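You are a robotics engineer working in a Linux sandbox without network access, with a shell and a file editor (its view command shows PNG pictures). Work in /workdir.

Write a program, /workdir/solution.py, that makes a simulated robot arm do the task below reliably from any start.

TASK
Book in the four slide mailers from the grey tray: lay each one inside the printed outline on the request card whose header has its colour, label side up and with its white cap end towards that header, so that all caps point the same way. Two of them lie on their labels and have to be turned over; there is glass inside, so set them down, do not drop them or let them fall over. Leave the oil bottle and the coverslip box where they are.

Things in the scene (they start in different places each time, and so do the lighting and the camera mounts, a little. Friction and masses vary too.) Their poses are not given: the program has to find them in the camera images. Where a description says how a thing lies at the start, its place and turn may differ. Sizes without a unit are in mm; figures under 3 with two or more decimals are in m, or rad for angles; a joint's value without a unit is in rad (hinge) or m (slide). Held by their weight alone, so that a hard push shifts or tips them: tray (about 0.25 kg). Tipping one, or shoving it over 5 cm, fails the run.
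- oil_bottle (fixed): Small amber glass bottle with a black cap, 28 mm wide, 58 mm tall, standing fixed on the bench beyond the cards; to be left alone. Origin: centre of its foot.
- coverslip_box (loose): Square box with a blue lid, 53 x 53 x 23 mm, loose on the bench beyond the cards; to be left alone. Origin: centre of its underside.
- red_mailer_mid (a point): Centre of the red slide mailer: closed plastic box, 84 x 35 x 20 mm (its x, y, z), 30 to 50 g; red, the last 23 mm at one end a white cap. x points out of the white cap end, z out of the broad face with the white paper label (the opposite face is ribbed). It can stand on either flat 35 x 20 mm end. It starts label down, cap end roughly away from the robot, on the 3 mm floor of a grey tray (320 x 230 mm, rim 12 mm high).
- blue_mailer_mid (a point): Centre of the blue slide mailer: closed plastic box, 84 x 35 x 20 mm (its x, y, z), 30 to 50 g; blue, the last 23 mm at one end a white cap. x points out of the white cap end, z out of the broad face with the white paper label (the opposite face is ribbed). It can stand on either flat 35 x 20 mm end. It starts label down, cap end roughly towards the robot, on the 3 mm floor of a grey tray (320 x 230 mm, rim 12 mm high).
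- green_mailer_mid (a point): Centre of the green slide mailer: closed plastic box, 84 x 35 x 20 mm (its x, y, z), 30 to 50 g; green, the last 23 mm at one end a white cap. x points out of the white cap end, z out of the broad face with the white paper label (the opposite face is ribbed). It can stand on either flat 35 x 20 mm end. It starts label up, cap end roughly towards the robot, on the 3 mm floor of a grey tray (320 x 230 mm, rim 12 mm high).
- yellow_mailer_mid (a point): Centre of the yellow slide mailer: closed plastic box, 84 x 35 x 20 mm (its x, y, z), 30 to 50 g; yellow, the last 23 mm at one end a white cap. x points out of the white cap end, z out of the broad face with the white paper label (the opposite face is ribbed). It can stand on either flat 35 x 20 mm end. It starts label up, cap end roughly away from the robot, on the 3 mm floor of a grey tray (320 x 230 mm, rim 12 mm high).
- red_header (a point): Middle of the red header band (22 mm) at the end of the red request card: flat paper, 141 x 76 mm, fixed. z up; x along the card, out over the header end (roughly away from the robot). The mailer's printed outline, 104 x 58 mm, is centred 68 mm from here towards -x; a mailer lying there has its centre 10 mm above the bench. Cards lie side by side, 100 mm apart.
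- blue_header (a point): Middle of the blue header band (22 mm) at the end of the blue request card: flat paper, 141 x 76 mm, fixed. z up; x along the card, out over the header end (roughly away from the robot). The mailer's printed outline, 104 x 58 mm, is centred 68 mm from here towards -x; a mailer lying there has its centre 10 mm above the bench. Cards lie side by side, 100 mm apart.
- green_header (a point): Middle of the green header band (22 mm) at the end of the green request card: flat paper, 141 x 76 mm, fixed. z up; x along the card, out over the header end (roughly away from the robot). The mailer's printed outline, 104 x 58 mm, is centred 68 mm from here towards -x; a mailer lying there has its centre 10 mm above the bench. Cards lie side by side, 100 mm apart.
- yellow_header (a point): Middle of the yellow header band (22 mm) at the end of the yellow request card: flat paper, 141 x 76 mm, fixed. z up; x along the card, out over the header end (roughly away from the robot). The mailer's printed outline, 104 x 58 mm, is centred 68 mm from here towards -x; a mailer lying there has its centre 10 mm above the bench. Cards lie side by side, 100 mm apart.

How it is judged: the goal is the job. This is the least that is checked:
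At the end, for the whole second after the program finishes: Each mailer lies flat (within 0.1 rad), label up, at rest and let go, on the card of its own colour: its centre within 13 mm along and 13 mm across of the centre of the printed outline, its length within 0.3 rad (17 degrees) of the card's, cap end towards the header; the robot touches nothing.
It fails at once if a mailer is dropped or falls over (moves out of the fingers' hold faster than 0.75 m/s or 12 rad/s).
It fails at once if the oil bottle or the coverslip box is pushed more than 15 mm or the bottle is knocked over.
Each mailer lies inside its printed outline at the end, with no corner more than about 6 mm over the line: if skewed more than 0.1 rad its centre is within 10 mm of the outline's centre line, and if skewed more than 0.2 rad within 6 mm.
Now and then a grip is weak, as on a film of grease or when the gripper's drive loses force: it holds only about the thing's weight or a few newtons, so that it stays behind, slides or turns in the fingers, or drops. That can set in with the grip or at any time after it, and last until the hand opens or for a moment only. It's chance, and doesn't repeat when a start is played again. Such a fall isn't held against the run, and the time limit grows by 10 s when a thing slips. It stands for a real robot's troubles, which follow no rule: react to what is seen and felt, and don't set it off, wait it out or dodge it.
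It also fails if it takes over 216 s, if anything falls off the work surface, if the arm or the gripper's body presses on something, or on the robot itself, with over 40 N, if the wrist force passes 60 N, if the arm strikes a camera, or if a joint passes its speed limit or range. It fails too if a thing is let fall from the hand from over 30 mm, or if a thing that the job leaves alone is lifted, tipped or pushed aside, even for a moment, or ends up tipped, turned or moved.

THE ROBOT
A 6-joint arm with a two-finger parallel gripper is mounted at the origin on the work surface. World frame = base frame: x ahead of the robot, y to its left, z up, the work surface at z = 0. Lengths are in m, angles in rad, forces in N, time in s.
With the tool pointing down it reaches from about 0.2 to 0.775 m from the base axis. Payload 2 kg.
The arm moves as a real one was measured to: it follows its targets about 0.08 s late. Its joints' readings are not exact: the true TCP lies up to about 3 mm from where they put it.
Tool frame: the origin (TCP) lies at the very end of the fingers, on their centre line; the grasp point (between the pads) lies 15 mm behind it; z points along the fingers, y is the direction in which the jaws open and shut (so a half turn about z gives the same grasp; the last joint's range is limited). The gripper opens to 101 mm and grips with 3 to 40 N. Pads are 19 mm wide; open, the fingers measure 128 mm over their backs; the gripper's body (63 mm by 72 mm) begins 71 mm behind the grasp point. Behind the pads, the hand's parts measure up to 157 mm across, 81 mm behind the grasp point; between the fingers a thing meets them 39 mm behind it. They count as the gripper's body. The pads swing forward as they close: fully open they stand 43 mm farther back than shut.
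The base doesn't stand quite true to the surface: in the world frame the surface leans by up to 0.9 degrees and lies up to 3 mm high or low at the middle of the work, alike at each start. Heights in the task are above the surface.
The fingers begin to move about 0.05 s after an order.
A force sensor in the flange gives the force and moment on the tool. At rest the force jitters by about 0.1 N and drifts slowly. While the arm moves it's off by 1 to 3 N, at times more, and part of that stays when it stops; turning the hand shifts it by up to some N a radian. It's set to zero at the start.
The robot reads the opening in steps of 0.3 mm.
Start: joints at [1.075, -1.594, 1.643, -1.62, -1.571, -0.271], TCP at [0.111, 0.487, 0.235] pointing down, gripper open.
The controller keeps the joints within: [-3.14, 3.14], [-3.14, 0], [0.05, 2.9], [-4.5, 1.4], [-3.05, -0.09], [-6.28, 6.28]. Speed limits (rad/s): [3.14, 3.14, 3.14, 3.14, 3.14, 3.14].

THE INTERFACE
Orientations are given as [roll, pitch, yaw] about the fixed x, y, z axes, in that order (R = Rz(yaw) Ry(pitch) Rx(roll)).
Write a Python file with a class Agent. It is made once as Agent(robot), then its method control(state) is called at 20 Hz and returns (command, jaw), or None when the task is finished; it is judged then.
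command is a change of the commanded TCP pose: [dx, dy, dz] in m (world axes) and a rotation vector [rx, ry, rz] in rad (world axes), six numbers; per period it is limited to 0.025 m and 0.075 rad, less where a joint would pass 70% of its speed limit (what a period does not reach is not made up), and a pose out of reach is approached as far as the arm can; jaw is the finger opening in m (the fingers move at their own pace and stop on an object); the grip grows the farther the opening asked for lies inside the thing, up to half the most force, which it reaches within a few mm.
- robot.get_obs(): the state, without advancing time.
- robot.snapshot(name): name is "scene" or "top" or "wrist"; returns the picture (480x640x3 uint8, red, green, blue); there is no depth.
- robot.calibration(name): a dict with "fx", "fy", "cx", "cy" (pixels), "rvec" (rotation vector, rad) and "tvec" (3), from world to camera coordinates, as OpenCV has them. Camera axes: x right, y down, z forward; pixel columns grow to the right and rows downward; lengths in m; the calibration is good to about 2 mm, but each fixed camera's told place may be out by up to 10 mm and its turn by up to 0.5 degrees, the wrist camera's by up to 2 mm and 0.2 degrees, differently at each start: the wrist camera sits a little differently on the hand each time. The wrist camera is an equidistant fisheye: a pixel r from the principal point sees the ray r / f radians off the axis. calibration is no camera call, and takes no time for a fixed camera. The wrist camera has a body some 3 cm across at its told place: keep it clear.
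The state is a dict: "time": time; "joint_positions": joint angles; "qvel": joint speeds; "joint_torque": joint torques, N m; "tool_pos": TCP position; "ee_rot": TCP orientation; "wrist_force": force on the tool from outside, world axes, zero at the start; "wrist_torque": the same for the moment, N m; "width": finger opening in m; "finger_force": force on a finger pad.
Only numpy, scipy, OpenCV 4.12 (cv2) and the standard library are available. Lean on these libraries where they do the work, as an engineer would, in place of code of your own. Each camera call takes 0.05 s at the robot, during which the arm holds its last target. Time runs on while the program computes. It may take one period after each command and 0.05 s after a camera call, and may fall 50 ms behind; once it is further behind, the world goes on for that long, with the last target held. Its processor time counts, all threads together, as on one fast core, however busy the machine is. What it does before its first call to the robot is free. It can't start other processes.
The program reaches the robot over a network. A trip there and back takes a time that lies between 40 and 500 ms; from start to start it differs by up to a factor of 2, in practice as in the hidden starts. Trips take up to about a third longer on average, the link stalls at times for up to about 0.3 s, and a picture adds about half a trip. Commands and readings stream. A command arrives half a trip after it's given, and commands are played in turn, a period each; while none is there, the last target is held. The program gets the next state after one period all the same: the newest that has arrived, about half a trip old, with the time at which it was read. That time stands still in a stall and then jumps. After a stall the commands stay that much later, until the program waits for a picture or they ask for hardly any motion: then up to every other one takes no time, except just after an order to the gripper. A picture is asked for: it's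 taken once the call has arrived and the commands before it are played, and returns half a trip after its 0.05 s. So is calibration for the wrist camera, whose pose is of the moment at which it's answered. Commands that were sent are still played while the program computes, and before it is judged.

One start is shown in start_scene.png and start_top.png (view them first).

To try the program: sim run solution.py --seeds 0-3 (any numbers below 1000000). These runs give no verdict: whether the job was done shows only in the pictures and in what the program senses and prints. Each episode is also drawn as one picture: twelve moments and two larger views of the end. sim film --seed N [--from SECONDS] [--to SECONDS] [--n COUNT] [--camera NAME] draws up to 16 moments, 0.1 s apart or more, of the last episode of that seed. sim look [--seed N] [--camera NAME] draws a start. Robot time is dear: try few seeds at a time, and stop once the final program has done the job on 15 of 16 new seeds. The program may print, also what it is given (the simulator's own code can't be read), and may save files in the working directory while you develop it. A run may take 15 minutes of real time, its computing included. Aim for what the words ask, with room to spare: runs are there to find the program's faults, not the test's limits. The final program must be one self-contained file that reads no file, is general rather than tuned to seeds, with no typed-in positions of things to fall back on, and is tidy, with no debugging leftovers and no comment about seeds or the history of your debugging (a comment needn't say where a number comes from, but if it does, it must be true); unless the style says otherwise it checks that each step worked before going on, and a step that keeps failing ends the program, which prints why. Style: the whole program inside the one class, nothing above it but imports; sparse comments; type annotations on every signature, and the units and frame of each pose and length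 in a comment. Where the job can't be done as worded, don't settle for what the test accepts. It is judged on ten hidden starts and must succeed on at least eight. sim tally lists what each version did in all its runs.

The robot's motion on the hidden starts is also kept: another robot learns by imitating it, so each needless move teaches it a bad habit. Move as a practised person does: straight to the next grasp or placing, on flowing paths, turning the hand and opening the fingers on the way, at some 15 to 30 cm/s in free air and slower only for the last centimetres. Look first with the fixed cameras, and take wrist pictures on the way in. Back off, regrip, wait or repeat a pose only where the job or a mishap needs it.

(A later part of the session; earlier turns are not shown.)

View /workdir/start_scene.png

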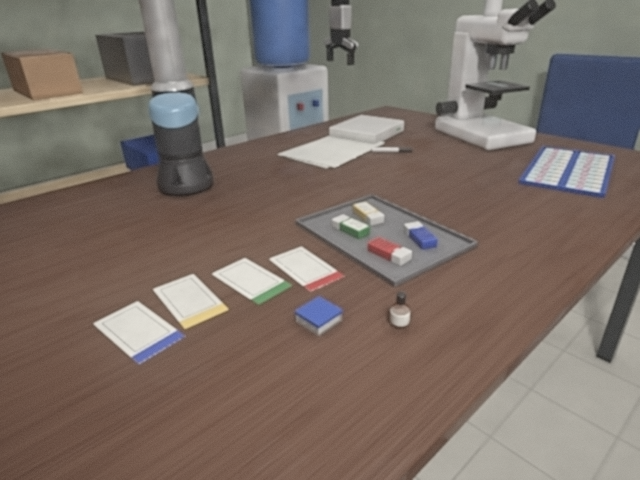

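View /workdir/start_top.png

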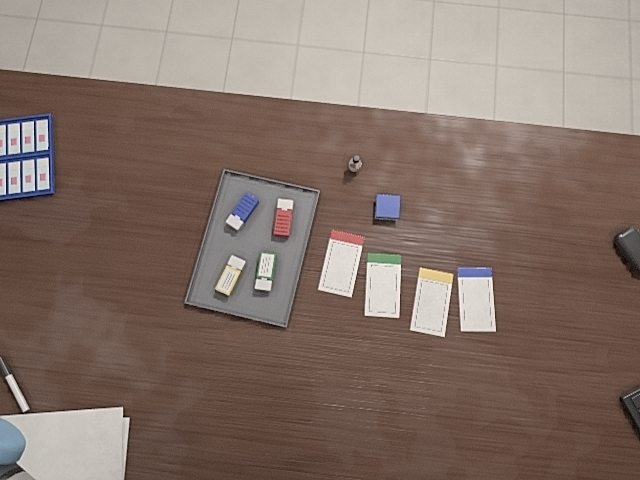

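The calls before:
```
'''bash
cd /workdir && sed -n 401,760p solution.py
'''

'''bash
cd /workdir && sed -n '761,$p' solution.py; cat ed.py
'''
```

```text

    def _arm(self, hands: np.ndarray) -> tuple[np.ndarray, np.ndarray]:
        """Joint angles (up to offsets), and by how much (m) the arm is too stretched, folded or low for comfort."""
        offset, wrist, upper, fore, shoulder, tool = 0.1333, 0.0997, 0.425, 0.3922, 0.1625, 0.333  # link lengths, m
        tool_x, tool_y, tool_z = np.moveaxis(self._tool_of(hands)[..., :3, :3], -1, 0)
        centre = hands[..., :3] - tool * tool_z  # of the last two joints, m, world frame
        radius = np.maximum(np.linalg.norm(centre[..., :2], axis=-1), offset)
        pan = np.arctan2(centre[..., 1], centre[..., 0]) - np.arcsin(offset / radius)
        outward = np.stack([np.cos(pan), np.sin(pan), 0 * pan], axis=-1)
        hinge = np.cross([0, 0, 1], outward)
        link = np.cross(hinge, tool_z)
        link /= np.linalg.norm(link, axis=-1, keepdims=True)
        joint = centre + wrist * link  # the fourth, m, world frame
        out, up = np.sum(joint * outward, axis=-1), joint[..., 2] - shoulder
        span = np.hypot(out, up)
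        elbow = np.arccos(np.clip((span ** 2 - upper ** 2 - fore ** 2) / (2 * upper * fore), -1, 1))
        lift = -np.arctan2(up, out) - np.arctan2(fore * np.sin(elbow), upper + fore * np.cos(elbow))
        pitch = np.arctan2(link[..., 2], -np.sum(link * outward, axis=-1))
        swing = np.arccos(np.sum(hinge * tool_z, axis=-1))
        spin = np.arctan2(np.sum(link * tool_y, axis=-1), np.sum(link * tool_x, axis=-1))
        excess = np.maximum.reduce([span - (upper + fore - 0.04), 0.25 - span, 0.24 - radius, 0.12 - joint[..., 2]])
        return np.stack([pan, lift, elbow, pitch - lift - elbow, swing, spin], axis=-1), excess

    def _clearance(self, hands: np.ndarray, width: float, colour: str) -> np.ndarray:
        """Least distance (m) from the hand, shut on `width` or opened, to anything but its own mailer."""
        inner, outer = width / 2 + 0.002, (width + self.SLACK) / 2 + self.FINGER
        tips = product((-self.PAD, self.PAD), (inner, -inner, outer, -outer), [-self._pad_setback(width)], [0])
        fingers = product([0], (outer - 0.009, 0.009 - outer), (-0.012, -0.03), [0.006])
        body = product((-0.026, 0.026), (-0.04, 0.04), [-0.096], [0.016])
        camera = [(*np.linalg.inv(self.mount)[:3, 3], 0.033)]
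        balls = np.array([*tips, *fingers, *body, *camera], np.float32)  # centre and radius, m, tool frame
        tools = self._tool_of(hands)
        points = balls[:, :3] @ tools[..., :3, :3].swapaxes(-1, -2) + tools[..., None, :3, 3]
        return (self._distance(points, colour) - balls[:, 3]).min(axis=-1)

    def _distance(self, points: np.ndarray, colour: str) -> np.ndarray:
        """Distance (m) of world points from the bench, the tray, the other mailers and the things beyond the cards."""
        flat = points.reshape(-1, 3)
        height = flat[:, 2] - self._bench(flat[:, :2])
        edge = self._tray_margin(flat[:, :2])
        distance = np.minimum(height - self.TRAY_FLOOR * (edge < 0),
                              np.maximum(np.abs(edge + 0.002) - 0.004, height - self.TRAY_RIM))
        row = np.array([card[:2, 3] for card in self.cards.values()])
        beyond = np.maximum(row[:, 0].mean() + 0.1 - flat[:, 0], flat[:, 1] - row[:, 1].max() - 0.07)
        distance = np.minimum(distance, np.maximum(beyond, height - 0.058))
        for other, pose in self.mailers.items():
            if other != colour:
                near = np.flatnonzero(np.abs(flat[:, 1] - pose[1, 3]) < 0.09)
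                outside = np.abs((flat[near] - pose[:3, 3]) @ pose[:3, :3]) - self.HALF
                distance[near] = np.minimum(distance[near], outside.max(axis=1))
        return distance.reshape(points.shape[:-1])

    def _free_spots(self, colour: str) -> list[np.ndarray]:
        """Level places (x, y, m, world frame) where the mailer can stand."""
        card, lying = self.cards[colour], self.mailers[colour][:2, 3]
        before_row = np.array([card[0, 3] - 0.13, max(c[1, 3] for c in self.cards.values()) - 0.05])
        spots = [card[:2, 3], (card @ [-0.12, 0, 0, 1])[:2], before_row, lying]
        others = [pose[:2, 3] for other, pose in self.mailers.items() if other != colour]
        free = [spot for spot in spots if abs(self._tray_margin(spot)) > 0.03
                and np.linalg.norm(others - spot, axis=1).min() > 0.075]
        if not free:
            raise RuntimeError(f"there is no free place to stand the {colour} mailer")
        return free

    def _goal(self, colour: str) -> np.ndarray:
        """The mailer's pose in its outline: in the middle, unless the tray reaches over the card."""
        card = self.cards[colour]
        shifts = np.array(list(product(np.linspace(-0.008, 0.008, 5), np.linspace(-0.0096, 0.0096, 7), [0])))  # m, card frame
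        footprint = np.array(list(product(np.linspace(-1, 1, 15), (-1, 1), [0]))) * self.HALF
        room = self._tray_margin(self._apply(card, shifts[:, None] + footprint)[..., :2]).min(axis=1)
        shift = shifts[np.argmax(np.minimum(room, 0.014) - 0.3 * np.linalg.norm(shifts, axis=1))]
        turn = Rotation.from_euler("z", np.arctan2(card[1, 0], card[0, 0])).as_matrix()
        return self._rested(turn, self._apply(card, shift)[:2])

    def _resting_goal(self, colour: str, grip: np.ndarray, goal: np.ndarray, insist: bool) -> np.ndarray:
        """After a slip: `goal` if wanted and within reach, else the face on which it is easiest to rest."""
        quarters = np.arange(4)
        turns = goal[:3, :3] @ Rotation.from_rotvec(np.outer(quarters * np.pi / 2, grip[:3, 1])).as_matrix()
        goals = self._rested(turns, goal[:2, 3])
        hands, cost = self._extend(self.hand, 8.0 * insist * (quarters > 0), goals @ grip, self.held_width, colour)
        return goals[np.argmin(cost + 100 * (np.abs(hands[:, 4]) > 1.2))]

    # ---- Motion ----

    def _move(self, path: list[tuple[np.ndarray, float]], opening: float | None = None) -> Steps:
        """Flows through (hand, speed in m/s) waypoints; brakes and returns False if the mailer is lost."""
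        hands = self._trajectory(path, 9)
        for index, hand in enumerate(hands):
            if opening is not None and index >= len(hands) // 2:
                self.jaw = opening
            step = hand - self.hand
            yield self._command(hand)
            if self.held_width and not self._holding():
                for share in (0.8, 0.55, 0.3, 0.1):
                    yield self._command(self.hand + share * step)
                return False
        return True

    def _trajectory(self, path: list[tuple[np.ndarray, float]], blend: int) -> np.ndarray:
        """One hand per period along the waypoints, with corners and ends rounded over `blend` periods."""
        pieces = 8
        corners = np.array([self.hand] + [hand for hand, _ in path])
        points = np.vstack([*np.linspace(corners[:-1], corners[1:], pieces, endpoint=False, axis=1), corners[-1:]])
        steps, joint_steps = np.diff(points, axis=0), np.diff(np.unwrap(self._arm(points)[0], axis=0), axis=0)
        spans = np.maximum.reduce([np.linalg.norm(steps[:, :3], axis=1) / np.repeat([speed for _, speed in path], pieces),
                                   np.linalg.norm(steps[:, 3:], axis=1) / self.TURN,
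                                   np.abs(joint_steps).max(axis=1) / self.JOINT_SPEED])
        times = np.r_[0, np.cumsum(spans + 1e-6)] / self.PERIOD
        ticks = np.arange(2 - blend, np.ceil(times[-1]) + blend)
        window = np.hanning(blend + 2)[1:-1]
        return np.stack([np.convolve(np.interp(ticks, times, column), window / window.sum(), "valid")
                         for column in points.T], axis=1)

    def _command(self, hand: np.ndarray) -> np.ndarray:
        before, self.target, self.hand = self.target, self._tool_of(hand), hand.copy()
        turn = Rotation.from_matrix(self.target[:3, :3] @ before[:3, :3].T).as_rotvec()
        return np.r_[self.target[:3, 3] - before[:3, 3], turn]

    def _holding(self) -> bool:
        """False once the fingers have reached the opening asked for and feel nothing."""
        return self.state["finger_force"] > 0.02 or self.state["width"] > self.jaw + 0.002

    def _backed_off(self, hands: np.ndarray) -> np.ndarray:
        backed = self._raised(hands, 0.035)
        backed[..., :3] -= 0.025 * self._tool_of(hands)[..., :3, 2]
        return backed

    def _arch(self, start: np.ndarray, end: np.ndarray) -> np.ndarray:
        return self._raised((start + end) / 2, min(0.03, 0.1 * np.linalg.norm(end[:2] - start[:2])))

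    @staticmethod
    def _raised(hands: np.ndarray, height: float) -> np.ndarray:
        return hands + np.array([0, 0, height, 0, 0])

    # ---- Geometry ----

    @staticmethod
    def _pose(turn: np.ndarray, position: np.ndarray) -> np.ndarray:
        pose = np.zeros(turn.shape[:-2] + (4, 4))
        pose[..., :3, :3], pose[..., :3, 3], pose[..., 3, 3] = turn, position, 1
        return pose

    def _tool_of(self, hands: np.ndarray) -> np.ndarray:
        yaw, tilt = hands[..., 3], hands[..., 4]
        cy, sy, ct, st = np.cos(yaw), np.sin(yaw), np.cos(tilt), np.sin(tilt)
        turn = np.stack([cy * ct, sy, -cy * st, sy * ct, -cy, -sy * st, -st, 0 * st, -ct], axis=-1)
        return self._pose(turn.reshape(hands.shape[:-1] + (3, 3)), hands[..., :3])

    @staticmethod
    def _hand_of(tools: np.ndarray, near_yaw: np.ndarray | float = 0.0) -> np.ndarray:
        """The hand for a tool pose, with the yaw nearest `near_yaw` that the last joint allows."""
        yaw = np.arctan2(tools[..., 0, 1], -tools[..., 1, 1])
        tilt = np.arctan2(-tools[..., 0, 2] * np.cos(yaw) - tools[..., 1, 2] * np.sin(yaw), -tools[..., 2, 2])
        yaw = near_yaw + (yaw - near_yaw + np.pi) % (2 * np.pi) - np.pi
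        yaw = yaw - 2 * np.pi * np.sign(yaw) * (np.abs(yaw) > 4.9)
        return np.stack(np.broadcast_arrays(*np.moveaxis(tools[..., :3, 3], -1, 0), yaw, tilt), axis=-1)

    def _sensed_tool(self) -> np.ndarray:
        return self._pose(Rotation.from_euler("xyz", self.state["ee_rot"]).as_matrix(), self.state["tool_pos"])

    def _width(self, grip: np.ndarray) -> float:
        return float(2 * self.HALF[np.argmax(np.abs(grip[:3, 1]))])

    @staticmethod
    def _pad_setback(width: float) -> float:
        """How far (m) the fingertips stand behind the TCP at an opening of `width` m, up to 0.06."""
        return 3.15 * width ** 2

    @staticmethod
    def _up_axis(pose: np.ndarray) -> int:
        return int(np.argmax(np.abs(pose[2, :3])))

    def _rested(self, turns: np.ndarray, spot: np.ndarray) -> np.ndarray:
        """Poses of a mailer that is turned so and rests at `spot` (x, y, m, world frame)."""
        poses = self._pose(turns, np.r_[spot, self._floor(spot)])
        poses[..., 2, 3] += np.abs(turns[..., 2, :]) @ self.HALF
        return poses

    def _tray_margin(self, spots: np.ndarray) -> np.ndarray:
        """Distance (m) of world x, y outside the tray's edge; negative inside."""
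        return (np.abs((spots - self.tray[:2, 3]) @ self.tray[:2, :2]) - self.TRAY[1:]).max(axis=-1)

    def _floor(self, spot: np.ndarray) -> float:
        return float(self._bench(spot) + self.TRAY_FLOOR * (self._tray_margin(spot) < 0))

    def _bench(self, spots: np.ndarray) -> np.ndarray:
        """Height (m, world frame) of the bench: a plane, refined by every sighting and touch."""
        plane = np.linalg.solve(self.bench_info, self.bench_sum)
        return plane[0] + (spots - [0.5, 0.0]) @ plane[1:]

    def _learn_bench(self, spot: np.ndarray, height: float, sigma: float) -> None:
        row = np.array([1.0, spot[0] - 0.5, spot[1]]) / sigma
        self.bench_info += np.outer(row, row)
        self.bench_sum += row * height / sigma

    @staticmethod
    def _corners(rectangle: tuple[float, float, float], z: float = 0.0) -> np.ndarray:
        start, end, half = rectangle
        return np.array([[start, -half, z], [end, -half, z], [end, half, z], [start, half, z]])

    @staticmethod
    def _apply(pose: np.ndarray, points: np.ndarray) -> np.ndarray:
        return points @ pose[:3, :3].T + pose[:3, 3]

    # ---- Cameras ----

    def _extrinsics(self, lens: dict[str, Any]) -> np.ndarray:
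        return self._pose(Rotation.from_rotvec(np.ravel(lens["rvec"])).as_matrix(), np.ravel(lens["tvec"]))

    def _view(self, image: np.ndarray, lens: dict[str, Any], to_camera: np.ndarray, fisheye: bool) -> View:
        return {"image": image.astype(np.float32), "lens": lens, "to_camera": to_camera, "fisheye": fisheye,
                "eye": np.linalg.inv(to_camera)[:3, 3], "hidden": np.zeros(image.shape[:2], np.uint8)}

    def _top_view(self) -> View:
        to_camera = self._extrinsics(self.top_lens) @ self._pose(np.eye(3), np.r_[-self.top_offset, 0])
        return self._view(self.robot.snapshot("top"), self.top_lens, to_camera, False)

    def _wrist_view(self) -> View:
        image = self.robot.snapshot("wrist")
        self.state = self.robot.get_obs()
        sensed = self._sensed_tool()
        if np.abs(self.state["qvel"]).max() < 0.02 and np.abs(sensed - self.target).max() > 0.003:
            self.target, self.hand = sensed, self._hand_of(sensed, self.hand[3])  # the arm fell short
        view = self._view(image, self.wrist_lens, self.mount @ np.linalg.inv(self.target), True)
        half, tip = self.state["width"] / 2, -self._pad_setback(self.state["width"])
        # The outline of the hand, m, tool frame.
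        parts = [list(product((-0.019, 0.019), (-0.036, 0.036), (-0.096, -0.14)))]
        for side in (1, -1):
            parts.append(list(product((-0.011, 0.011), (side * half, side * (half + 0.014)), (tip, tip - 0.03))))
            parts.append([(0.012, side * y, z) for y, z in ((half + 0.002, tip - 0.03), (half + 0.029, tip - 0.034),
                                                            (0.006, -0.095), (0.045, -0.095))])
        return self._without(view, [self._apply(self.target, np.array(part)) for part in parts])

    def _without(self, view: View, solids: Iterable[np.ndarray]) -> View:
        """The view with what lies behind these convex solids (corner points, m, world frame) marked as hidden."""
        hidden = view["hidden"].copy()
        for corners in solids:
            points = np.linspace(corners[:, None], corners[None], 5).reshape(-1, 3)  # the fisheye bends edges
            cv2.fillConvexPoly(hidden, cv2.convexHull(self._project(view, points).round().astype(np.int32)), 1)
        return {**view, "hidden": hidden}

    def _tray_box(self) -> np.ndarray:
        return self._apply(self.tray, np.vstack([self._corners(self.TRAY, z) for z in (0.0, self.TRAY_RIM)]) * 1.02)

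    def _mailer_box(self, pose: np.ndarray) -> np.ndarray:
        return self._apply(pose, (self.HALF + 0.001) * np.array(list(product((1, -1), repeat=3))))

    def _project(self, view: View, points: np.ndarray) -> np.ndarray:
        """Pixels of world points (m)."""
        rays, lens = self._apply(view["to_camera"], points), view["lens"]
        if view["fisheye"]:
            off_axis = np.hypot(rays[..., 0], rays[..., 1]) + 1e-9
            scale = np.arctan2(off_axis, rays[..., 2]) / off_axis
        else:
            scale = 1 / rays[..., 2]
        return rays[..., :2] * scale[..., None] * [lens["fx"], lens["fy"]] + [lens["cx"], lens["cy"]]

    @staticmethod
    def _sample(image: np.ndarray, pixels: np.ndarray, outside: float = 0.0) -> np.ndarray:
        return cv2.remap(image, pixels.astype(np.float32), None, cv2.INTER_LINEAR, borderValue=outside)

    @staticmethod
    def _tint(rgb: np.ndarray, colour: str) -> np.ndarray:
        """How strongly each pixel shows the colour, from 0 to about 1."""
        r, g, b = np.moveaxis(rgb, -1, 0)
        light = 0.75 * (r + g + b) + 90
        if colour == "white":
            return np.minimum(np.minimum(r, g), b) / 200
        if colour == "grey":
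            strength = 1 - 10 * (r - b) / light
        elif colour == "red":
            strength = 6 * (np.minimum(r - g - 3 * (g - b), np.minimum(r - g, r - b)) / light - 0.02)
        elif colour == "blue":
            strength = 9 * ((b - np.maximum(r, g) - 0.8 * np.abs(g - r)) / light - 0.012)
        elif colour == "green":
            strength = 11 * ((g - np.maximum(r, b)) / light - 0.004)
        else:
            strength = 12 * ((np.minimum(r, g) - b - 0.7 * np.abs(r - g)) / light - 0.012)
        return np.clip(strength, 0, 1)

    # ---- Finding things ----

    def _survey(self) -> None:
        view = self._top_view()
        grid, bench = self._bench_map(view)
        white, grey = self._tint(bench, "white"), self._tint(bench, "grey")
        for colour in self.COLOURS:
            layers = [(self._tint(bench, colour), self.HEADER), (white, self.PAPER)]
            score, self.cards[colour] = self._match_flat(grid, layers, np.linspace(-0.45, 0.45, 7))
            if score < 0.04:
                raise RuntimeError(f"the {colour} card cannot be found")
            grey[self._covers(grid, self.cards[colour], self.PAPER)] = 0
        score, tray = self._match_flat(grid, [(grey, self.TRAY)], np.arange(-np.pi / 2, np.pi / 2, 0.15))
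        if score < 0.1:
            raise RuntimeError("the tray cannot be found")
        flat = [0.01, 0.01, 0.0005, 0.001, 0.001, 0.2]
        self.tray = self._fit(view, "grey", tray, np.eye(3), flat, 9)[0]
        beside_tray = self._without(view, [self._tray_box()])
        for colour, card in self.cards.items():
            self.cards[colour] = self._fit(beside_tray, "white", card, np.eye(3), flat, 5)[0]
        outside = self._tray_margin(grid[..., :2]) > 0
        for colour in self.COLOURS:
            tint = self._tint(bench, colour)
            fixed = (cv2.blur(tint, (3, 3)) > 0.25) & outside
            self.lookalikes[colour] = cv2.dilate(fixed.astype(np.uint8), np.ones((9, 9), np.uint8)) > 0
            face = (0, 180 * (colour in self.LABEL_DOWN))
            yaws = 180 * (colour in self.CAP_TO_ROBOT) + np.arange(-80, 81, 8)
            scores, poses = self._candidates(view, colour, grid, tint * ~outside, [face], yaws, 1)
            if not len(scores) or scores[0] < 0.5:
                raise RuntimeError(f"the {colour} mailer cannot be found in the tray")
            self.mailers[colour] = poses[0]
        self.rough = [self.tray, *self.cards.values(), *self.mailers.values()]

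    def _bench_map(self, view: View) -> tuple[np.ndarray, np.ndarray]:
        """A 4 mm grid of world points over the working area, and the picture laid onto it."""
        grid = np.stack(np.meshgrid(np.arange(0.12, 0.9, 0.004), np.arange(-0.56, 0.56, 0.004), [0.0]), axis=-1)[:, :, 0]
        return grid, self._sample(cv2.blur(view["image"], (3, 3)), self._project(view, grid))

    @staticmethod
    def _covers(points: np.ndarray, pose: np.ndarray, rectangle: tuple[float, float, float], margin: float = 0.0) -> np.ndarray:
        x, y = np.moveaxis((points[..., :2] - pose[:2, 3]) @ pose[:2, :2], -1, 0)
        return (x > rectangle[0] - margin) & (x < rectangle[1] + margin) & (np.abs(y) < rectangle[2] + margin)

    def _match_flat(self, grid: np.ndarray, layers: list[tuple[np.ndarray, tuple[float, float, float]]],
                    yaws: np.ndarray) -> tuple[float, np.ndarray]:
        """Score and pose of a flat thing whose rectangles each stand out in their layer of the bench map."""
        cell = grid[0, 1, 0] - grid[0, 0, 0]  # m
        reach = int(max(np.hypot(max(-r[0], r[1]), r[2]) for _, r in layers) / cell) + 4
        best = (-np.inf, np.eye(4))
        for yaw in yaws:
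            turn, score = Rotation.from_euler("z", yaw).as_matrix(), 1.0
            for layer, rectangle in layers:
                shape = np.zeros((2 * reach + 1,) * 2, np.float32)
                outline = (self._corners(rectangle) @ turn.T)[:, :2] / cell + reach
                cv2.fillConvexPoly(shape, (outline * 16).round().astype(np.int32), 1.0, shift=4)
                ring = cv2.dilate(shape, np.ones((7, 7), np.uint8)) - shape
                contrast = cv2.filter2D(layer, -1, shape / shape.sum() - ring / ring.sum(), borderType=cv2.BORDER_REPLICATE)
                score = score * np.maximum(contrast, 0)
            _, peak, _, (column, row) = cv2.minMaxLoc(score)
            if peak > best[0]:
                best = (peak, self._pose(turn, grid[row, column]))
        return best

    def _candidates(self, view: View, colour: str, grid: np.ndarray, tint: np.ndarray, faces: list[tuple[int, int]],
                    yaws: np.ndarray, blobs: int) -> tuple[np.ndarray, np.ndarray]:
        """Scores and poses, best first, of a mailer on each of `faces` at the strongest blobs of the bench map.

        `faces` are pairs of pitch and roll; they and `yaws` are in degrees, world frame.
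        """
        tint = cv2.GaussianBlur(tint, (0, 0), 4)
        found = []
        for _ in range(blobs):
            _, peak, _, (column, row) = cv2.minMaxLoc(tint)
            if peak < 0.01:
                break
            cv2.circle(tint, (column, row), 16, 0.0, -1)
            for face in faces:
                turns = Rotation.from_euler("ZYX", [(yaw, *face) for yaw in yaws], degrees=True)
                scores, poses = self._match_mailer(view, colour, self._rested(turns.as_matrix(), grid[row, column, :2]), 0.0025)
                found.append((scores[0], poses[0]))
```

```text
        found.sort(key=lambda match: -match[0])
        return np.array([score for score, _ in found]), np.array([pose for _, pose in found])

    def _search(self, view: View, colour: str, near: np.ndarray) -> bool:
        """Finds a mailer, however it rests, around `near` (x, y, m, world frame)."""
        grid, bench = self._bench_map(view)
        closeness = 1 - np.linalg.norm(grid[..., :2] - near, axis=-1) / (0.3 if view["fisheye"] else 0.9)
        tint = self._tint(bench, colour) * ~self.lookalikes[colour] * np.maximum(closeness, 0).astype(np.float32)
        faces = [(0, 0), (0, 180), (0, 90), (0, -90), (90, 0), (-90, 0)]
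        scores, poses = self._candidates(view, colour, grid, tint, faces, np.arange(0, 360, 12), 2)
        if not len(scores) or scores[0] < 0.6:
            return False
        if view["fisheye"]:
            return self._refine(view, colour, poses[:3])
        self.mailers[colour] = poses[0]
        return True

    def _sight(self, view: View, colour: str) -> bool:
        """Measures a resting mailer in a wrist picture."""
        before = self.mailers[colour]
        distance = np.linalg.norm(before[:3, 3] - view["eye"])
        view = self._without(view, [self._mailer_box(pose) for pose in self.mailers.values()
                                    if np.linalg.norm(pose[:3, 3] - view["eye"]) < distance - 0.03])
        if self._astride(colour, self.hand):
            pose, support = self._fit(view, colour, before, np.eye(3), [0.002, 0.002, 0.002, 0.008, 0.008, 0.03], 8)
            if support > 0.65 and self._tab_contrast(view, colour, pose) > 0.1:
                self.mailers[colour] = pose
                return True
        turns = Rotation.from_euler("z", [0.0, -0.15, 0.15]).as_matrix() @ before[:3, :3]
        _, poses = self._match_mailer(view, colour, self._pose(turns, before[:3, 3]), 0.002)
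        if not self._refine(view, colour, poses[:1]):
            return False
        self._correct_rough(before, self.mailers[colour])
        return True

    def _refine(self, view: View, colour: str, guesses: np.ndarray) -> bool:
        """Fits each guess, in all four ways in which the coloured part can fill its space, and keeps the best."""
        flips = self._pose(np.array([np.diag(d) for d in ((1, 1, 1), (1, -1, -1), (-1, -1, 1), (-1, 1, -1))]), np.zeros(3))
        flips[2:, 0, 3] = self.CAP_X - self.HALF[0]
        starts = []
        for guess in guesses:
            axis = self._up_axis(guess)
            levelling = Rotation.align_vectors([0, 0, 1], guess[:3, axis] * np.sign(guess[2, axis]))[0].as_matrix()
            starts += list(self._rested(levelling @ guess[:3, :3], guess[:2, 3]) @ flips[:4 if axis else 2])
        evidence, pose, support = self._best_fit(view, colour, starts, np.eye(3), [0.02, 0.02, 0.003, 0.008, 0.008, 0.3], 0.2)
        waist = self._apply(pose, np.array(list(product(np.linspace(-1, 1, 9), (-1, 0, 1), (-1, 1)))) * self.HALF)
        waist[:, 2] = self._floor(pose[:2, 3]) + 0.008  # m, world frame
        if support < 0.85 and self._distance(waist, colour).min() < 0.005:
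            # It may be leaning on the rim or on another mailer.
            tilts = Rotation.from_rotvec([[0, 0, 0], [0.3, 0, 0], [-0.3, 0, 0], [0, 0.2, 0], [0, -0.2, 0]]).as_matrix()
            tilted = [start @ self._pose(tilt, np.zeros(3)) for start in (pose, starts[0]) for tilt in tilts]
            better, leaning, held = self._best_fit(view, colour, tilted, np.eye(3), [0.02, 0.02, 0.01, 0.3, 0.3, 0.3], 0.0)
            if better > evidence - 0.1 and held > support + 0.1 and np.abs(leaning[2, :3]).max() < 0.994:
                pose, support = leaning, held
        axis = self._up_axis(pose)
        if support < 0.55:
            return False
        self.mailers[colour] = pose
        if support < 0.7 or abs(pose[2, axis]) < 0.994:
            self.doubtful.add(colour)
        lift = pose[2, 3] - self.HALF[axis] - self._floor(pose[:2, 3])  # m above the expected floor
        if abs(pose[2, axis]) > 0.999 and support > 0.8 and abs(lift) < 0.007:
            self._learn_bench(pose[:2, 3], self._bench(pose[:2, 3]) + lift, 0.002)
        return True

    def _best_fit(self, view: View, colour: str, starts: Iterable[np.ndarray], axes: np.ndarray,
                  sigmas: list[float], margin: float = 0.1) -> tuple[float, np.ndarray, float]:
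        """Evidence, pose and support of the fit that explains the picture best; others must beat the first by `margin`."""
        fits = []
        for start in starts:
            pose, support = self._fit(view, colour, start, axes, sigmas, 9)
            points, normals, found, clear, kinds, _ = self._find_edges(view, colour, pose, 3)
            misfit = np.sum((self._project(view, self._apply(pose, points)) - found) * normals, axis=1)
            cap = ((clear & (np.abs(misfit) < 1.5))[kinds == "cap"].sum() + 2) / ((kinds == "cap").sum() + 5)
            tab, likeness = self._tab_contrast(view, colour, pose), self._likeness(view, colour, pose)
            fits.append((support + 0.6 * cap + tab + 2 * likeness + margin * (not fits), pose, support))
            if len(fits) == 1 and min(support, likeness) > 0.85 and tab > 0.25:
                break
        return max(fits, key=lambda fit: fit[0])

    def _likeness(self, view: View, colour: str, pose: np.ndarray) -> float:
        return float(self._match_mailer(view, colour, pose[None], 0.0015, reach=0.0, cap_weight=0.0)[0][0])

    def _tab_contrast(self, view: View, colour: str, pose: np.ndarray) -> float:
        """How clearly the cap's tab notches the coloured part where `pose` puts it, from 0 to 0.5; 0.15 if out of sight."""
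        eye = self._apply(np.linalg.inv(pose), view["eye"])
        spots = [[(x, y, np.sign(eye[2]) * self.HALF[2]) for y in (-0.011, 0.011, -0.002, 0.002)]
                 for x in (0.016, 0.017, 0.018)]  # beside the tab and on it, m, mailer frame
        pixels = self._project(view, self._apply(pose, np.array(spots)))
        if abs(eye[2]) < 0.45 * np.linalg.norm(eye) or self._sample(view["hidden"], pixels, 1.0).any():
            return 0.15
        tint = self._tint(self._sample(view["image"], pixels), colour)
        return float(np.clip(0.7 * (1 - tint[:, 2:].mean() / (tint[:, :2].mean() + 0.05)) * (tint.max() > 0.1), 0, 0.5))

    def _sight_held(self, view: View, colour: str, grip: np.ndarray) -> tuple[np.ndarray, bool]:
        """The grip as the wrist camera sees it, and whether the mailer has slipped."""
        axes, expected = self.target[:3, :3], self.target @ np.linalg.inv(grip)
        sigmas = [0.01, 0.003, 0.01, 0.005, 0.2, 0.005]

        def pitch_of(pose: np.ndarray) -> float:
            return float(Rotation.from_matrix(pose[:3, :3] @ expected[:3, :3].T).as_rotvec() @ axes[:, 1])

        def differs(pose: np.ndarray) -> bool:
            shift = axes @ ((pose - expected)[:3, 3] @ axes * [1, 0, 1])  # m, world frame
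            ray = expected[:3, 3] - view["eye"]
            across = np.linalg.norm(np.cross(shift, ray)) / np.linalg.norm(ray)  # depth is the less certain part
            return bool(abs(pitch_of(pose)) > 0.13 or across > 0.003 or np.linalg.norm(shift) > 0.009)

        pose, support = self._fit(view, colour, expected, axes, sigmas, 9)
        if support < 0.45 or differs(pose) or self._likeness(view, colour, pose) < 0.68:
            margin = 0.25 if differs(pose) else 0.6
            pad = np.array([0, 0, -0.012])  # m, tool frame
            turns = Rotation.from_euler("y", np.arange(-1.8, 1.81, 0.12)).as_matrix()
            poses = self.target @ self._pose(turns, pad - turns @ pad) @ np.linalg.inv(grip)
            guesses = self._match_mailer(view, colour, poses, 0.002, level=False)[1]
            _, pose, support = self._best_fit(view, colour, [expected, *guesses[:10]], axes, sigmas, margin)
        centre = self._apply(np.linalg.inv(self.target), pose[:3, 3])  # m, tool frame
        slipped = support > 0.6 and differs(pose)
        if slipped:
            turn = Rotation.from_euler("y", pitch_of(pose)).as_matrix() @ grip[:3, :3].T
            grip = np.linalg.inv(self._pose(turn, centre * [1, 0, 1]))
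        elif support > 0.75:
            # The jaws centre the mailer, so any offset across them is the camera's.
            self.mount = self.mount @ self._pose(np.eye(3), [0, np.clip(centre[1], -0.002, 0.002), 0])
        self.mailers[colour] = self.target @ np.linalg.inv(grip)
        return grip, slipped

    def _sight_tray(self, view: View) -> None:
        before = self.tray
        if any(pose is before for pose in self.rough):
            start = before.copy()
            start[2, 3] = self._bench(before[:2, 3])
            tray, support = self._fit(view, "grey", start, np.eye(3), [0.005, 0.005, 0.001, 0.003, 0.003, 0.01], 12)
            if support > 0.6:
                self.tray = tray
                self._correct_rough(before, tray)

    def _sight_cards(self, view: View, colour: str) -> None:
        """Measures the card of this colour if the hand is over it, and any unmeasured card in plain view."""
        view = self._without(view, [self._tray_box(), *map(self._mailer_box, self.mailers.values())])
        for other in sorted(self.COLOURS, key=lambda c: np.linalg.norm(self.cards[c][:2, 3] - self.hand[:2])):
            before = self.cards[other]
            rough = any(pose is before for pose in self.rough)
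            outline = self._apply(before, self._edges("white", view["eye"])[0][:, 0])
            shown = 1 - self._sample(view["hidden"], self._project(view, outline)[None], 1.0).mean()
            ray = view["eye"] - before[:3, 3]
            plain = shown > 0.65 and np.linalg.norm(ray) < min(0.42, 2 * ray[2])
            below = other == colour and shown > 0.25 and np.linalg.norm(before[:2, 3] - self.hand[:2]) < 0.08
            if below or (rough and plain):
                start = before.copy()
                start[2, 3] = self._bench(before[:2, 3])
                doubt, reach = (0.008, 14) if rough else (0.003, 9)  # m, pixels
                card, support = self._fit(view, "white", start, np.eye(3), [doubt, doubt, 0.002, 0.005, 0.005, 0.02], reach)
                if support > 0.7:
                    self.cards[other] = card
                    self._learn_bench(card[:2, 3], card[2, 3], 0.002)
                    self._correct_rough(before, card)
                    if not rough and self._tray_margin(outline[:, :2]).min() < 0.01:
                        self.tray[:2, 3] += card[:2, 3] - before[:2, 3]  # the gap between the two is known best

    def _correct_rough(self, before: np.ndarray, after: np.ndarray) -> None:
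        """Passes the wrist camera's correction of one thing on to all that only the top camera has seen."""
        shift = after[:2, 3] - before[:2, 3]  # m, world frame
        if any(pose is before for pose in self.rough) and np.linalg.norm(shift) < 0.03:
            self.rough = [pose for pose in self.rough if pose is not before]
            self.top_offset += shift
            for pose in self.rough:
                pose[:2, 3] += shift

    def _faces(self, start: float, end: float) -> list[tuple[np.ndarray, np.ndarray]]:
        """Outward normal and corners (m, mailer frame) of the faces of the piece from x = start to end."""
        low, high = np.r_[start, -self.HALF[1:]], np.r_[end, self.HALF[1:]]
        faces = []
        for axis, side in product(range(3), (0, 1)):
            picks = np.roll([[side, 0, 0], [side, 1, 0], [side, 1, 1], [side, 0, 1]], axis, axis=1)
            corners = np.where(picks, high, low)
            if not np.all(corners[:, 0] == self.CAP_X):
                faces.append(((2 * side - 1) * np.eye(3)[axis], corners))
        return faces

    def _match_mailer(self, view: View, colour: str, poses: np.ndarray, cell: float, reach: float = 0.03,
                      level: bool = True, cap_weight: float = 0.2) -> tuple[np.ndarray, np.ndarray]:
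        """Draws each pose and slides it up to `reach` m over the picture, resampled in cells of `cell` m.

        Returns the scores and the slid poses, best first; with `level`, the poses keep their height.
        """
        centre, eye = poses[:, :3, 3].mean(axis=0), view["eye"]
        distance = np.linalg.norm(centre - eye)
        axes = Rotation.align_vectors(centre - eye, [0, 0, 1])[0].as_matrix()
        half, slide = int(0.06 / cell), int(reach / cell)
        span = np.arange(-half - slide, half + slide + 1) * cell
        plane = centre + np.stack(np.meshgrid(span, span), axis=-1) @ axes[:, :2].T  # m, world frame
        pixels = self._project(view, plane)
        patch = self._sample(view["image"], pixels)
        on_bench = eye + (plane - eye) * (eye[2] / np.maximum(eye[2] - plane[..., 2:], 1e-3))
        header = self._covers(on_bench, self.cards[colour], self.HEADER, 0.004)
        shown = ((self._sample(view["hidden"], pixels, 1.0) == 0) & ~header).astype(np.float32)
        tint, white = self._tint(patch, colour) * shown, self._tint(patch, "white")
        window = np.ones((2 * half + 1,) * 2, np.float32)
        tint_energy = cv2.matchTemplate(tint ** 2, window, cv2.TM_CCORR) + 1

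        parts = [(n, c, (255, 0, 0)) for n, c in self._faces(-self.HALF[0], self.CAP_X)]
        parts += [(n, c, (0, 255, 0)) for n, c in self._faces(self.CAP_X, self.HALF[0])]
        parts += [(np.array([0, 0, side]), self._corners(mark, side * self.HALF[2]), (0, 255, 0))
                  for mark, side in ((self.LABEL, 1), (self.TAB, 1), (self.TAB, -1))]
        normals, corners, paints = (np.array(column) for column in zip(*parts))
        scores, slid = np.zeros(len(poses)), poses.copy()
        for index, pose in enumerate(poses):
            rays = (self._apply(pose, corners) - eye) @ axes
            outlines = ((rays[..., :2] / rays[..., 2:] * distance / cell + half) * 2 + 0.5).round().astype(np.int32)
            drawing = np.zeros((4 * half + 2, 4 * half + 2, 3), np.uint8)
            for part in np.flatnonzero(np.sum((normals @ pose[:3, :3].T @ axes) * rays[:, 0], axis=1) < 0):
                cv2.fillConvexPoly(drawing, outlines[part], paints[part].tolist())
            drawing = cv2.resize(drawing, window.shape, interpolation=cv2.INTER_AREA).astype(np.float32) / 255
            coloured, pale, _ = cv2.split(drawing)
            drawn_energy = cv2.matchTemplate(shown, coloured ** 2, cv2.TM_CCORR) + 10
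            likeness = cv2.matchTemplate(tint, coloured, cv2.TM_CCORR) / np.sqrt(tint_energy * drawn_energy)
            _, scores[index], _, (column, row) = cv2.minMaxLoc(likeness)
            under = white[row:row + len(window), column:column + len(window)]
            scores[index] += cap_weight * cv2.matchTemplate(under, pale, cv2.TM_CCOEFF_NORMED)[0, 0] * pale.any()
            place = pose[:3, 3] + axes[:, :2] @ [column - slide, row - slide] * cell  # m, world frame
            slid[index, :3, 3] = eye + (place - eye) * (pose[2, 3] - eye[2]) / (place[2] - eye[2]) if level else place
        order = np.argsort(-scores)
        return scores[order], slid[order]

    def _edges(self, colour: str, eye: np.ndarray) -> tuple[np.ndarray, np.ndarray]:
        """Edge points seen from `eye` as rows of point, direction and way outwards (m, thing's frame), and their kinds.

        The colour "white" stands for a card's paper, "grey" for the tray, any other for a mailer.
        """
        def sides(corners: np.ndarray) -> list[tuple[np.ndarray, np.ndarray]]:
            return list(zip(corners, np.roll(corners, 1, axis=0)))

        lines = []
        if colour == "white":
            lines = [(a, b, a + b, "paper") for a, b in sides(self._corners(self.PAPER))]
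        elif colour == "grey":
            for a, b in sides(self._corners(self.TRAY)):
                top = np.array([0, 0, self.TRAY_RIM * ((eye - a) @ (a + b) < 0)])
                lines.append((a + top, b + top, a + b, "tray"))
        else:
            slant = eye / np.linalg.norm(eye)
            if slant[2] > 0.2:
                corners = self._corners(self.LABEL, self.HALF[2])
                lines = [(a, b, (a + b) / 2 - corners.mean(axis=0), "label") for a, b in sides(corners)]
            for kind, start, end in (("body", -self.HALF[0], self.CAP_X), ("cap", self.CAP_X, self.HALF[0])):
                shown = [side for normal, c in self._faces(start, end) if normal @ (eye - c[0]) > 0 for side in sides(c)]
                middles = [tuple(a + b) for a, b in shown]
                for (a, b), middle in zip(shown, middles):
                    corner, crease = np.sign(a) * (a == b), middles.count(middle) > 1
                    if a[0] == b[0] == self.CAP_X:
                        lines += [(a, b, np.eye(3)[0], kind)] * (kind == "body")
                        continue
                    out = corner if crease else np.cross(b - a, eye - a)
                    out = out * np.copysign(1, out @ corner) / np.linalg.norm(out)
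                    thin = 0 < slant[2] < 0.6 and corner[2] > 0 and corner @ slant < 0
                    if kind == "cap" or (a[0] == b[0] and slant[2] < 0 if crease else not thin):
                        role = "crease" if crease and kind == "body" else kind
                        lines.append((*(np.array([a, b]) + self.ROUNDING * (out - corner)), out, role))
        rows, kinds = [], []
        for a, b, out, kind in lines:
            length, spacing = np.linalg.norm(b - a), {"paper": 0.005, "tray": 0.008}.get(kind, 0.0025)  # m
            points = np.linspace(a, b, int(length / spacing) + 3)[2:-2]
            if kind == "body":
                points = points[(points[:, 0] < self.TAB[0]) | (np.abs(points[:, 1]) > self.TAB[2] + 0.002)]
            rows.append(np.stack(np.broadcast_arrays(points, (b - a) / length, out / np.linalg.norm(out)), axis=1))
            kinds += [kind] * len(points)
        return np.concatenate(rows), np.array(kinds)

    def _find_edges(self, view: View, colour: str, pose: np.ndarray, reach: int) -> tuple[np.ndarray, ...]:
        """The model's edge points in view: point, image normal, pixel found, whether clear, kind, whether lengthwise."""
        edges, kinds = self._edges(colour, self._apply(np.linalg.inv(pose), view["eye"]))
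        points = edges[:, 0]
        pixels, along, outwards = (self._project(view, self._apply(pose, points + 0.001 * way))
                                   for way in (0, edges[:, 1], edges[:, 2]))
        normals = (along - pixels)[:, ::-1] * [1, -1]
        normals *= np.copysign(1, np.sum(normals * (outwards - pixels), axis=1, keepdims=True))
        normals /= np.linalg.norm(normals, axis=1, keepdims=True) + 1e-12
        offsets = np.arange(-reach - 4, reach + 4.1, 0.5)  # pixels
        probes = pixels[:, None] + offsets[:, None] * normals[:, None]
        hidden = self._sample(view["hidden"], probes, 1.0) > 0
        colours = cv2.blur(self._sample(view["image"], probes), (3, 1))
        tint, white = self._tint(colours, colour), np.log(self._tint(colours, "white") + 0.1)
        if colour == "white" and view["fisheye"]:
            white = cv2.morphologyEx(white, cv2.MORPH_CLOSE, np.ones((1, 11), np.uint8))  # wipes the printed line
        fades, darkens = tint[:, 4:-12] - tint[:, 12:-4], white[:, 5:-11] - white[:, 11:-5]
        drop = np.select([kinds[:, None] == kind for kind in ("paper", "label", "body", "tray")],
                         [darkens, darkens - fades, fades, fades], np.abs(darkens) * (reach < 6))
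        drop *= ~(hidden[:, 4:-12] | hidden[:, 12:-4])
        index = np.argmax(drop * (1 - 0.4 * (offsets[8:-8] / reach) ** 2), axis=1)
        rows = np.arange(len(points))
        around = index[:, None] + 8 + np.arange(-4, 5)
        sharpness = np.linalg.norm(np.gradient(colours, axis=1), axis=2)[rows[:, None], around] ** 4 + 1e-9
        found = pixels + normals * (np.sum(sharpness * offsets[around], axis=1) / sharpness.sum(axis=1))[:, None]
        clear = drop[rows, index] > 0.12
        shown = ~hidden[:, len(offsets) // 2 - 6:len(offsets) // 2 + 7].any(axis=1)
        return tuple(column[shown] for column in (points, normals, found, clear, kinds, np.abs(edges[:, 1, 0]) > 0.5))

    def _fit(self, view: View, colour: str, start: np.ndarray, axes: np.ndarray, sigmas: list[float],
             reach: int) -> tuple[np.ndarray, float]:
        """Fits a pose to edges up to `reach` pixels away; returns it and its support.

        The support is the share of edge points that agree, with the crosswise ones counting most.
        `sigmas` say how far it may be from `start`, along (m) and about (rad) the columns of `axes`.
        """
        def moved(change: np.ndarray) -> np.ndarray:
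            shift, turn = (change[:6] * sigmas).reshape(2, 3) @ axes.T
            return self._pose(cv2.Rodrigues(turn)[0] @ start[:3, :3], start[:3, 3] + shift)

        def misfit(change: np.ndarray) -> np.ndarray:
            # With blur and shading a thing's apparent size is a little off, a mailer's on the small side.
            scaled = points * (1 + 0.003 * change[6] if colour in ("white", "grey") else 0.989 + 0.007 * change[6])
            return np.sum((self._project(view, self._apply(moved(change), scaled)) - found) * normals, axis=1)

        def residuals(change: np.ndarray) -> np.ndarray:
            error = misfit(change)[clear]
            return np.r_[0.6 * error / (1 + (error / tolerance) ** 2) ** 0.35, change]

        change = np.zeros(7)
        for window in (reach, int(np.clip(reach // 2, 3, 5)), 3):
            points, normals, found, clear, kinds, lengthwise = self._find_edges(view, colour, moved(change), window)
            if clear.sum() < 12:
                continue
            tolerance = window / 3
            change = least_squares(residuals, change, method="lm", ftol=1e-3, max_nfev=50).x
        if clear.sum() < 12:
            return start, 0.0
        counts = (clear | (kinds != "cap")) & (kinds != "crease")  # edges made by shading alone may not show
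        agrees = counts & clear & (np.abs(misfit(change)) < 1.5)
        along, across = (agrees[group].sum() / (counts[group].sum() + 1) for group in (lengthwise, ~lengthwise))
        return moved(change), float(min(across, 0.5 + 0.5 * along))
class Ed:
    def __init__(s): s.s=open('solution.py').read()
    def r(s,a,b):
        assert s.s.count(a)==1,(s.s.count(a),a); s.s=s.s.replace(a,b)
    def span(s,a,b,new):
        i=s.s.index(a);j=s.s.index(b,i);s.s=s.s[:i]+new+s.s[j:]
    def save(s): open('solution.py','w').write(s.s)
```

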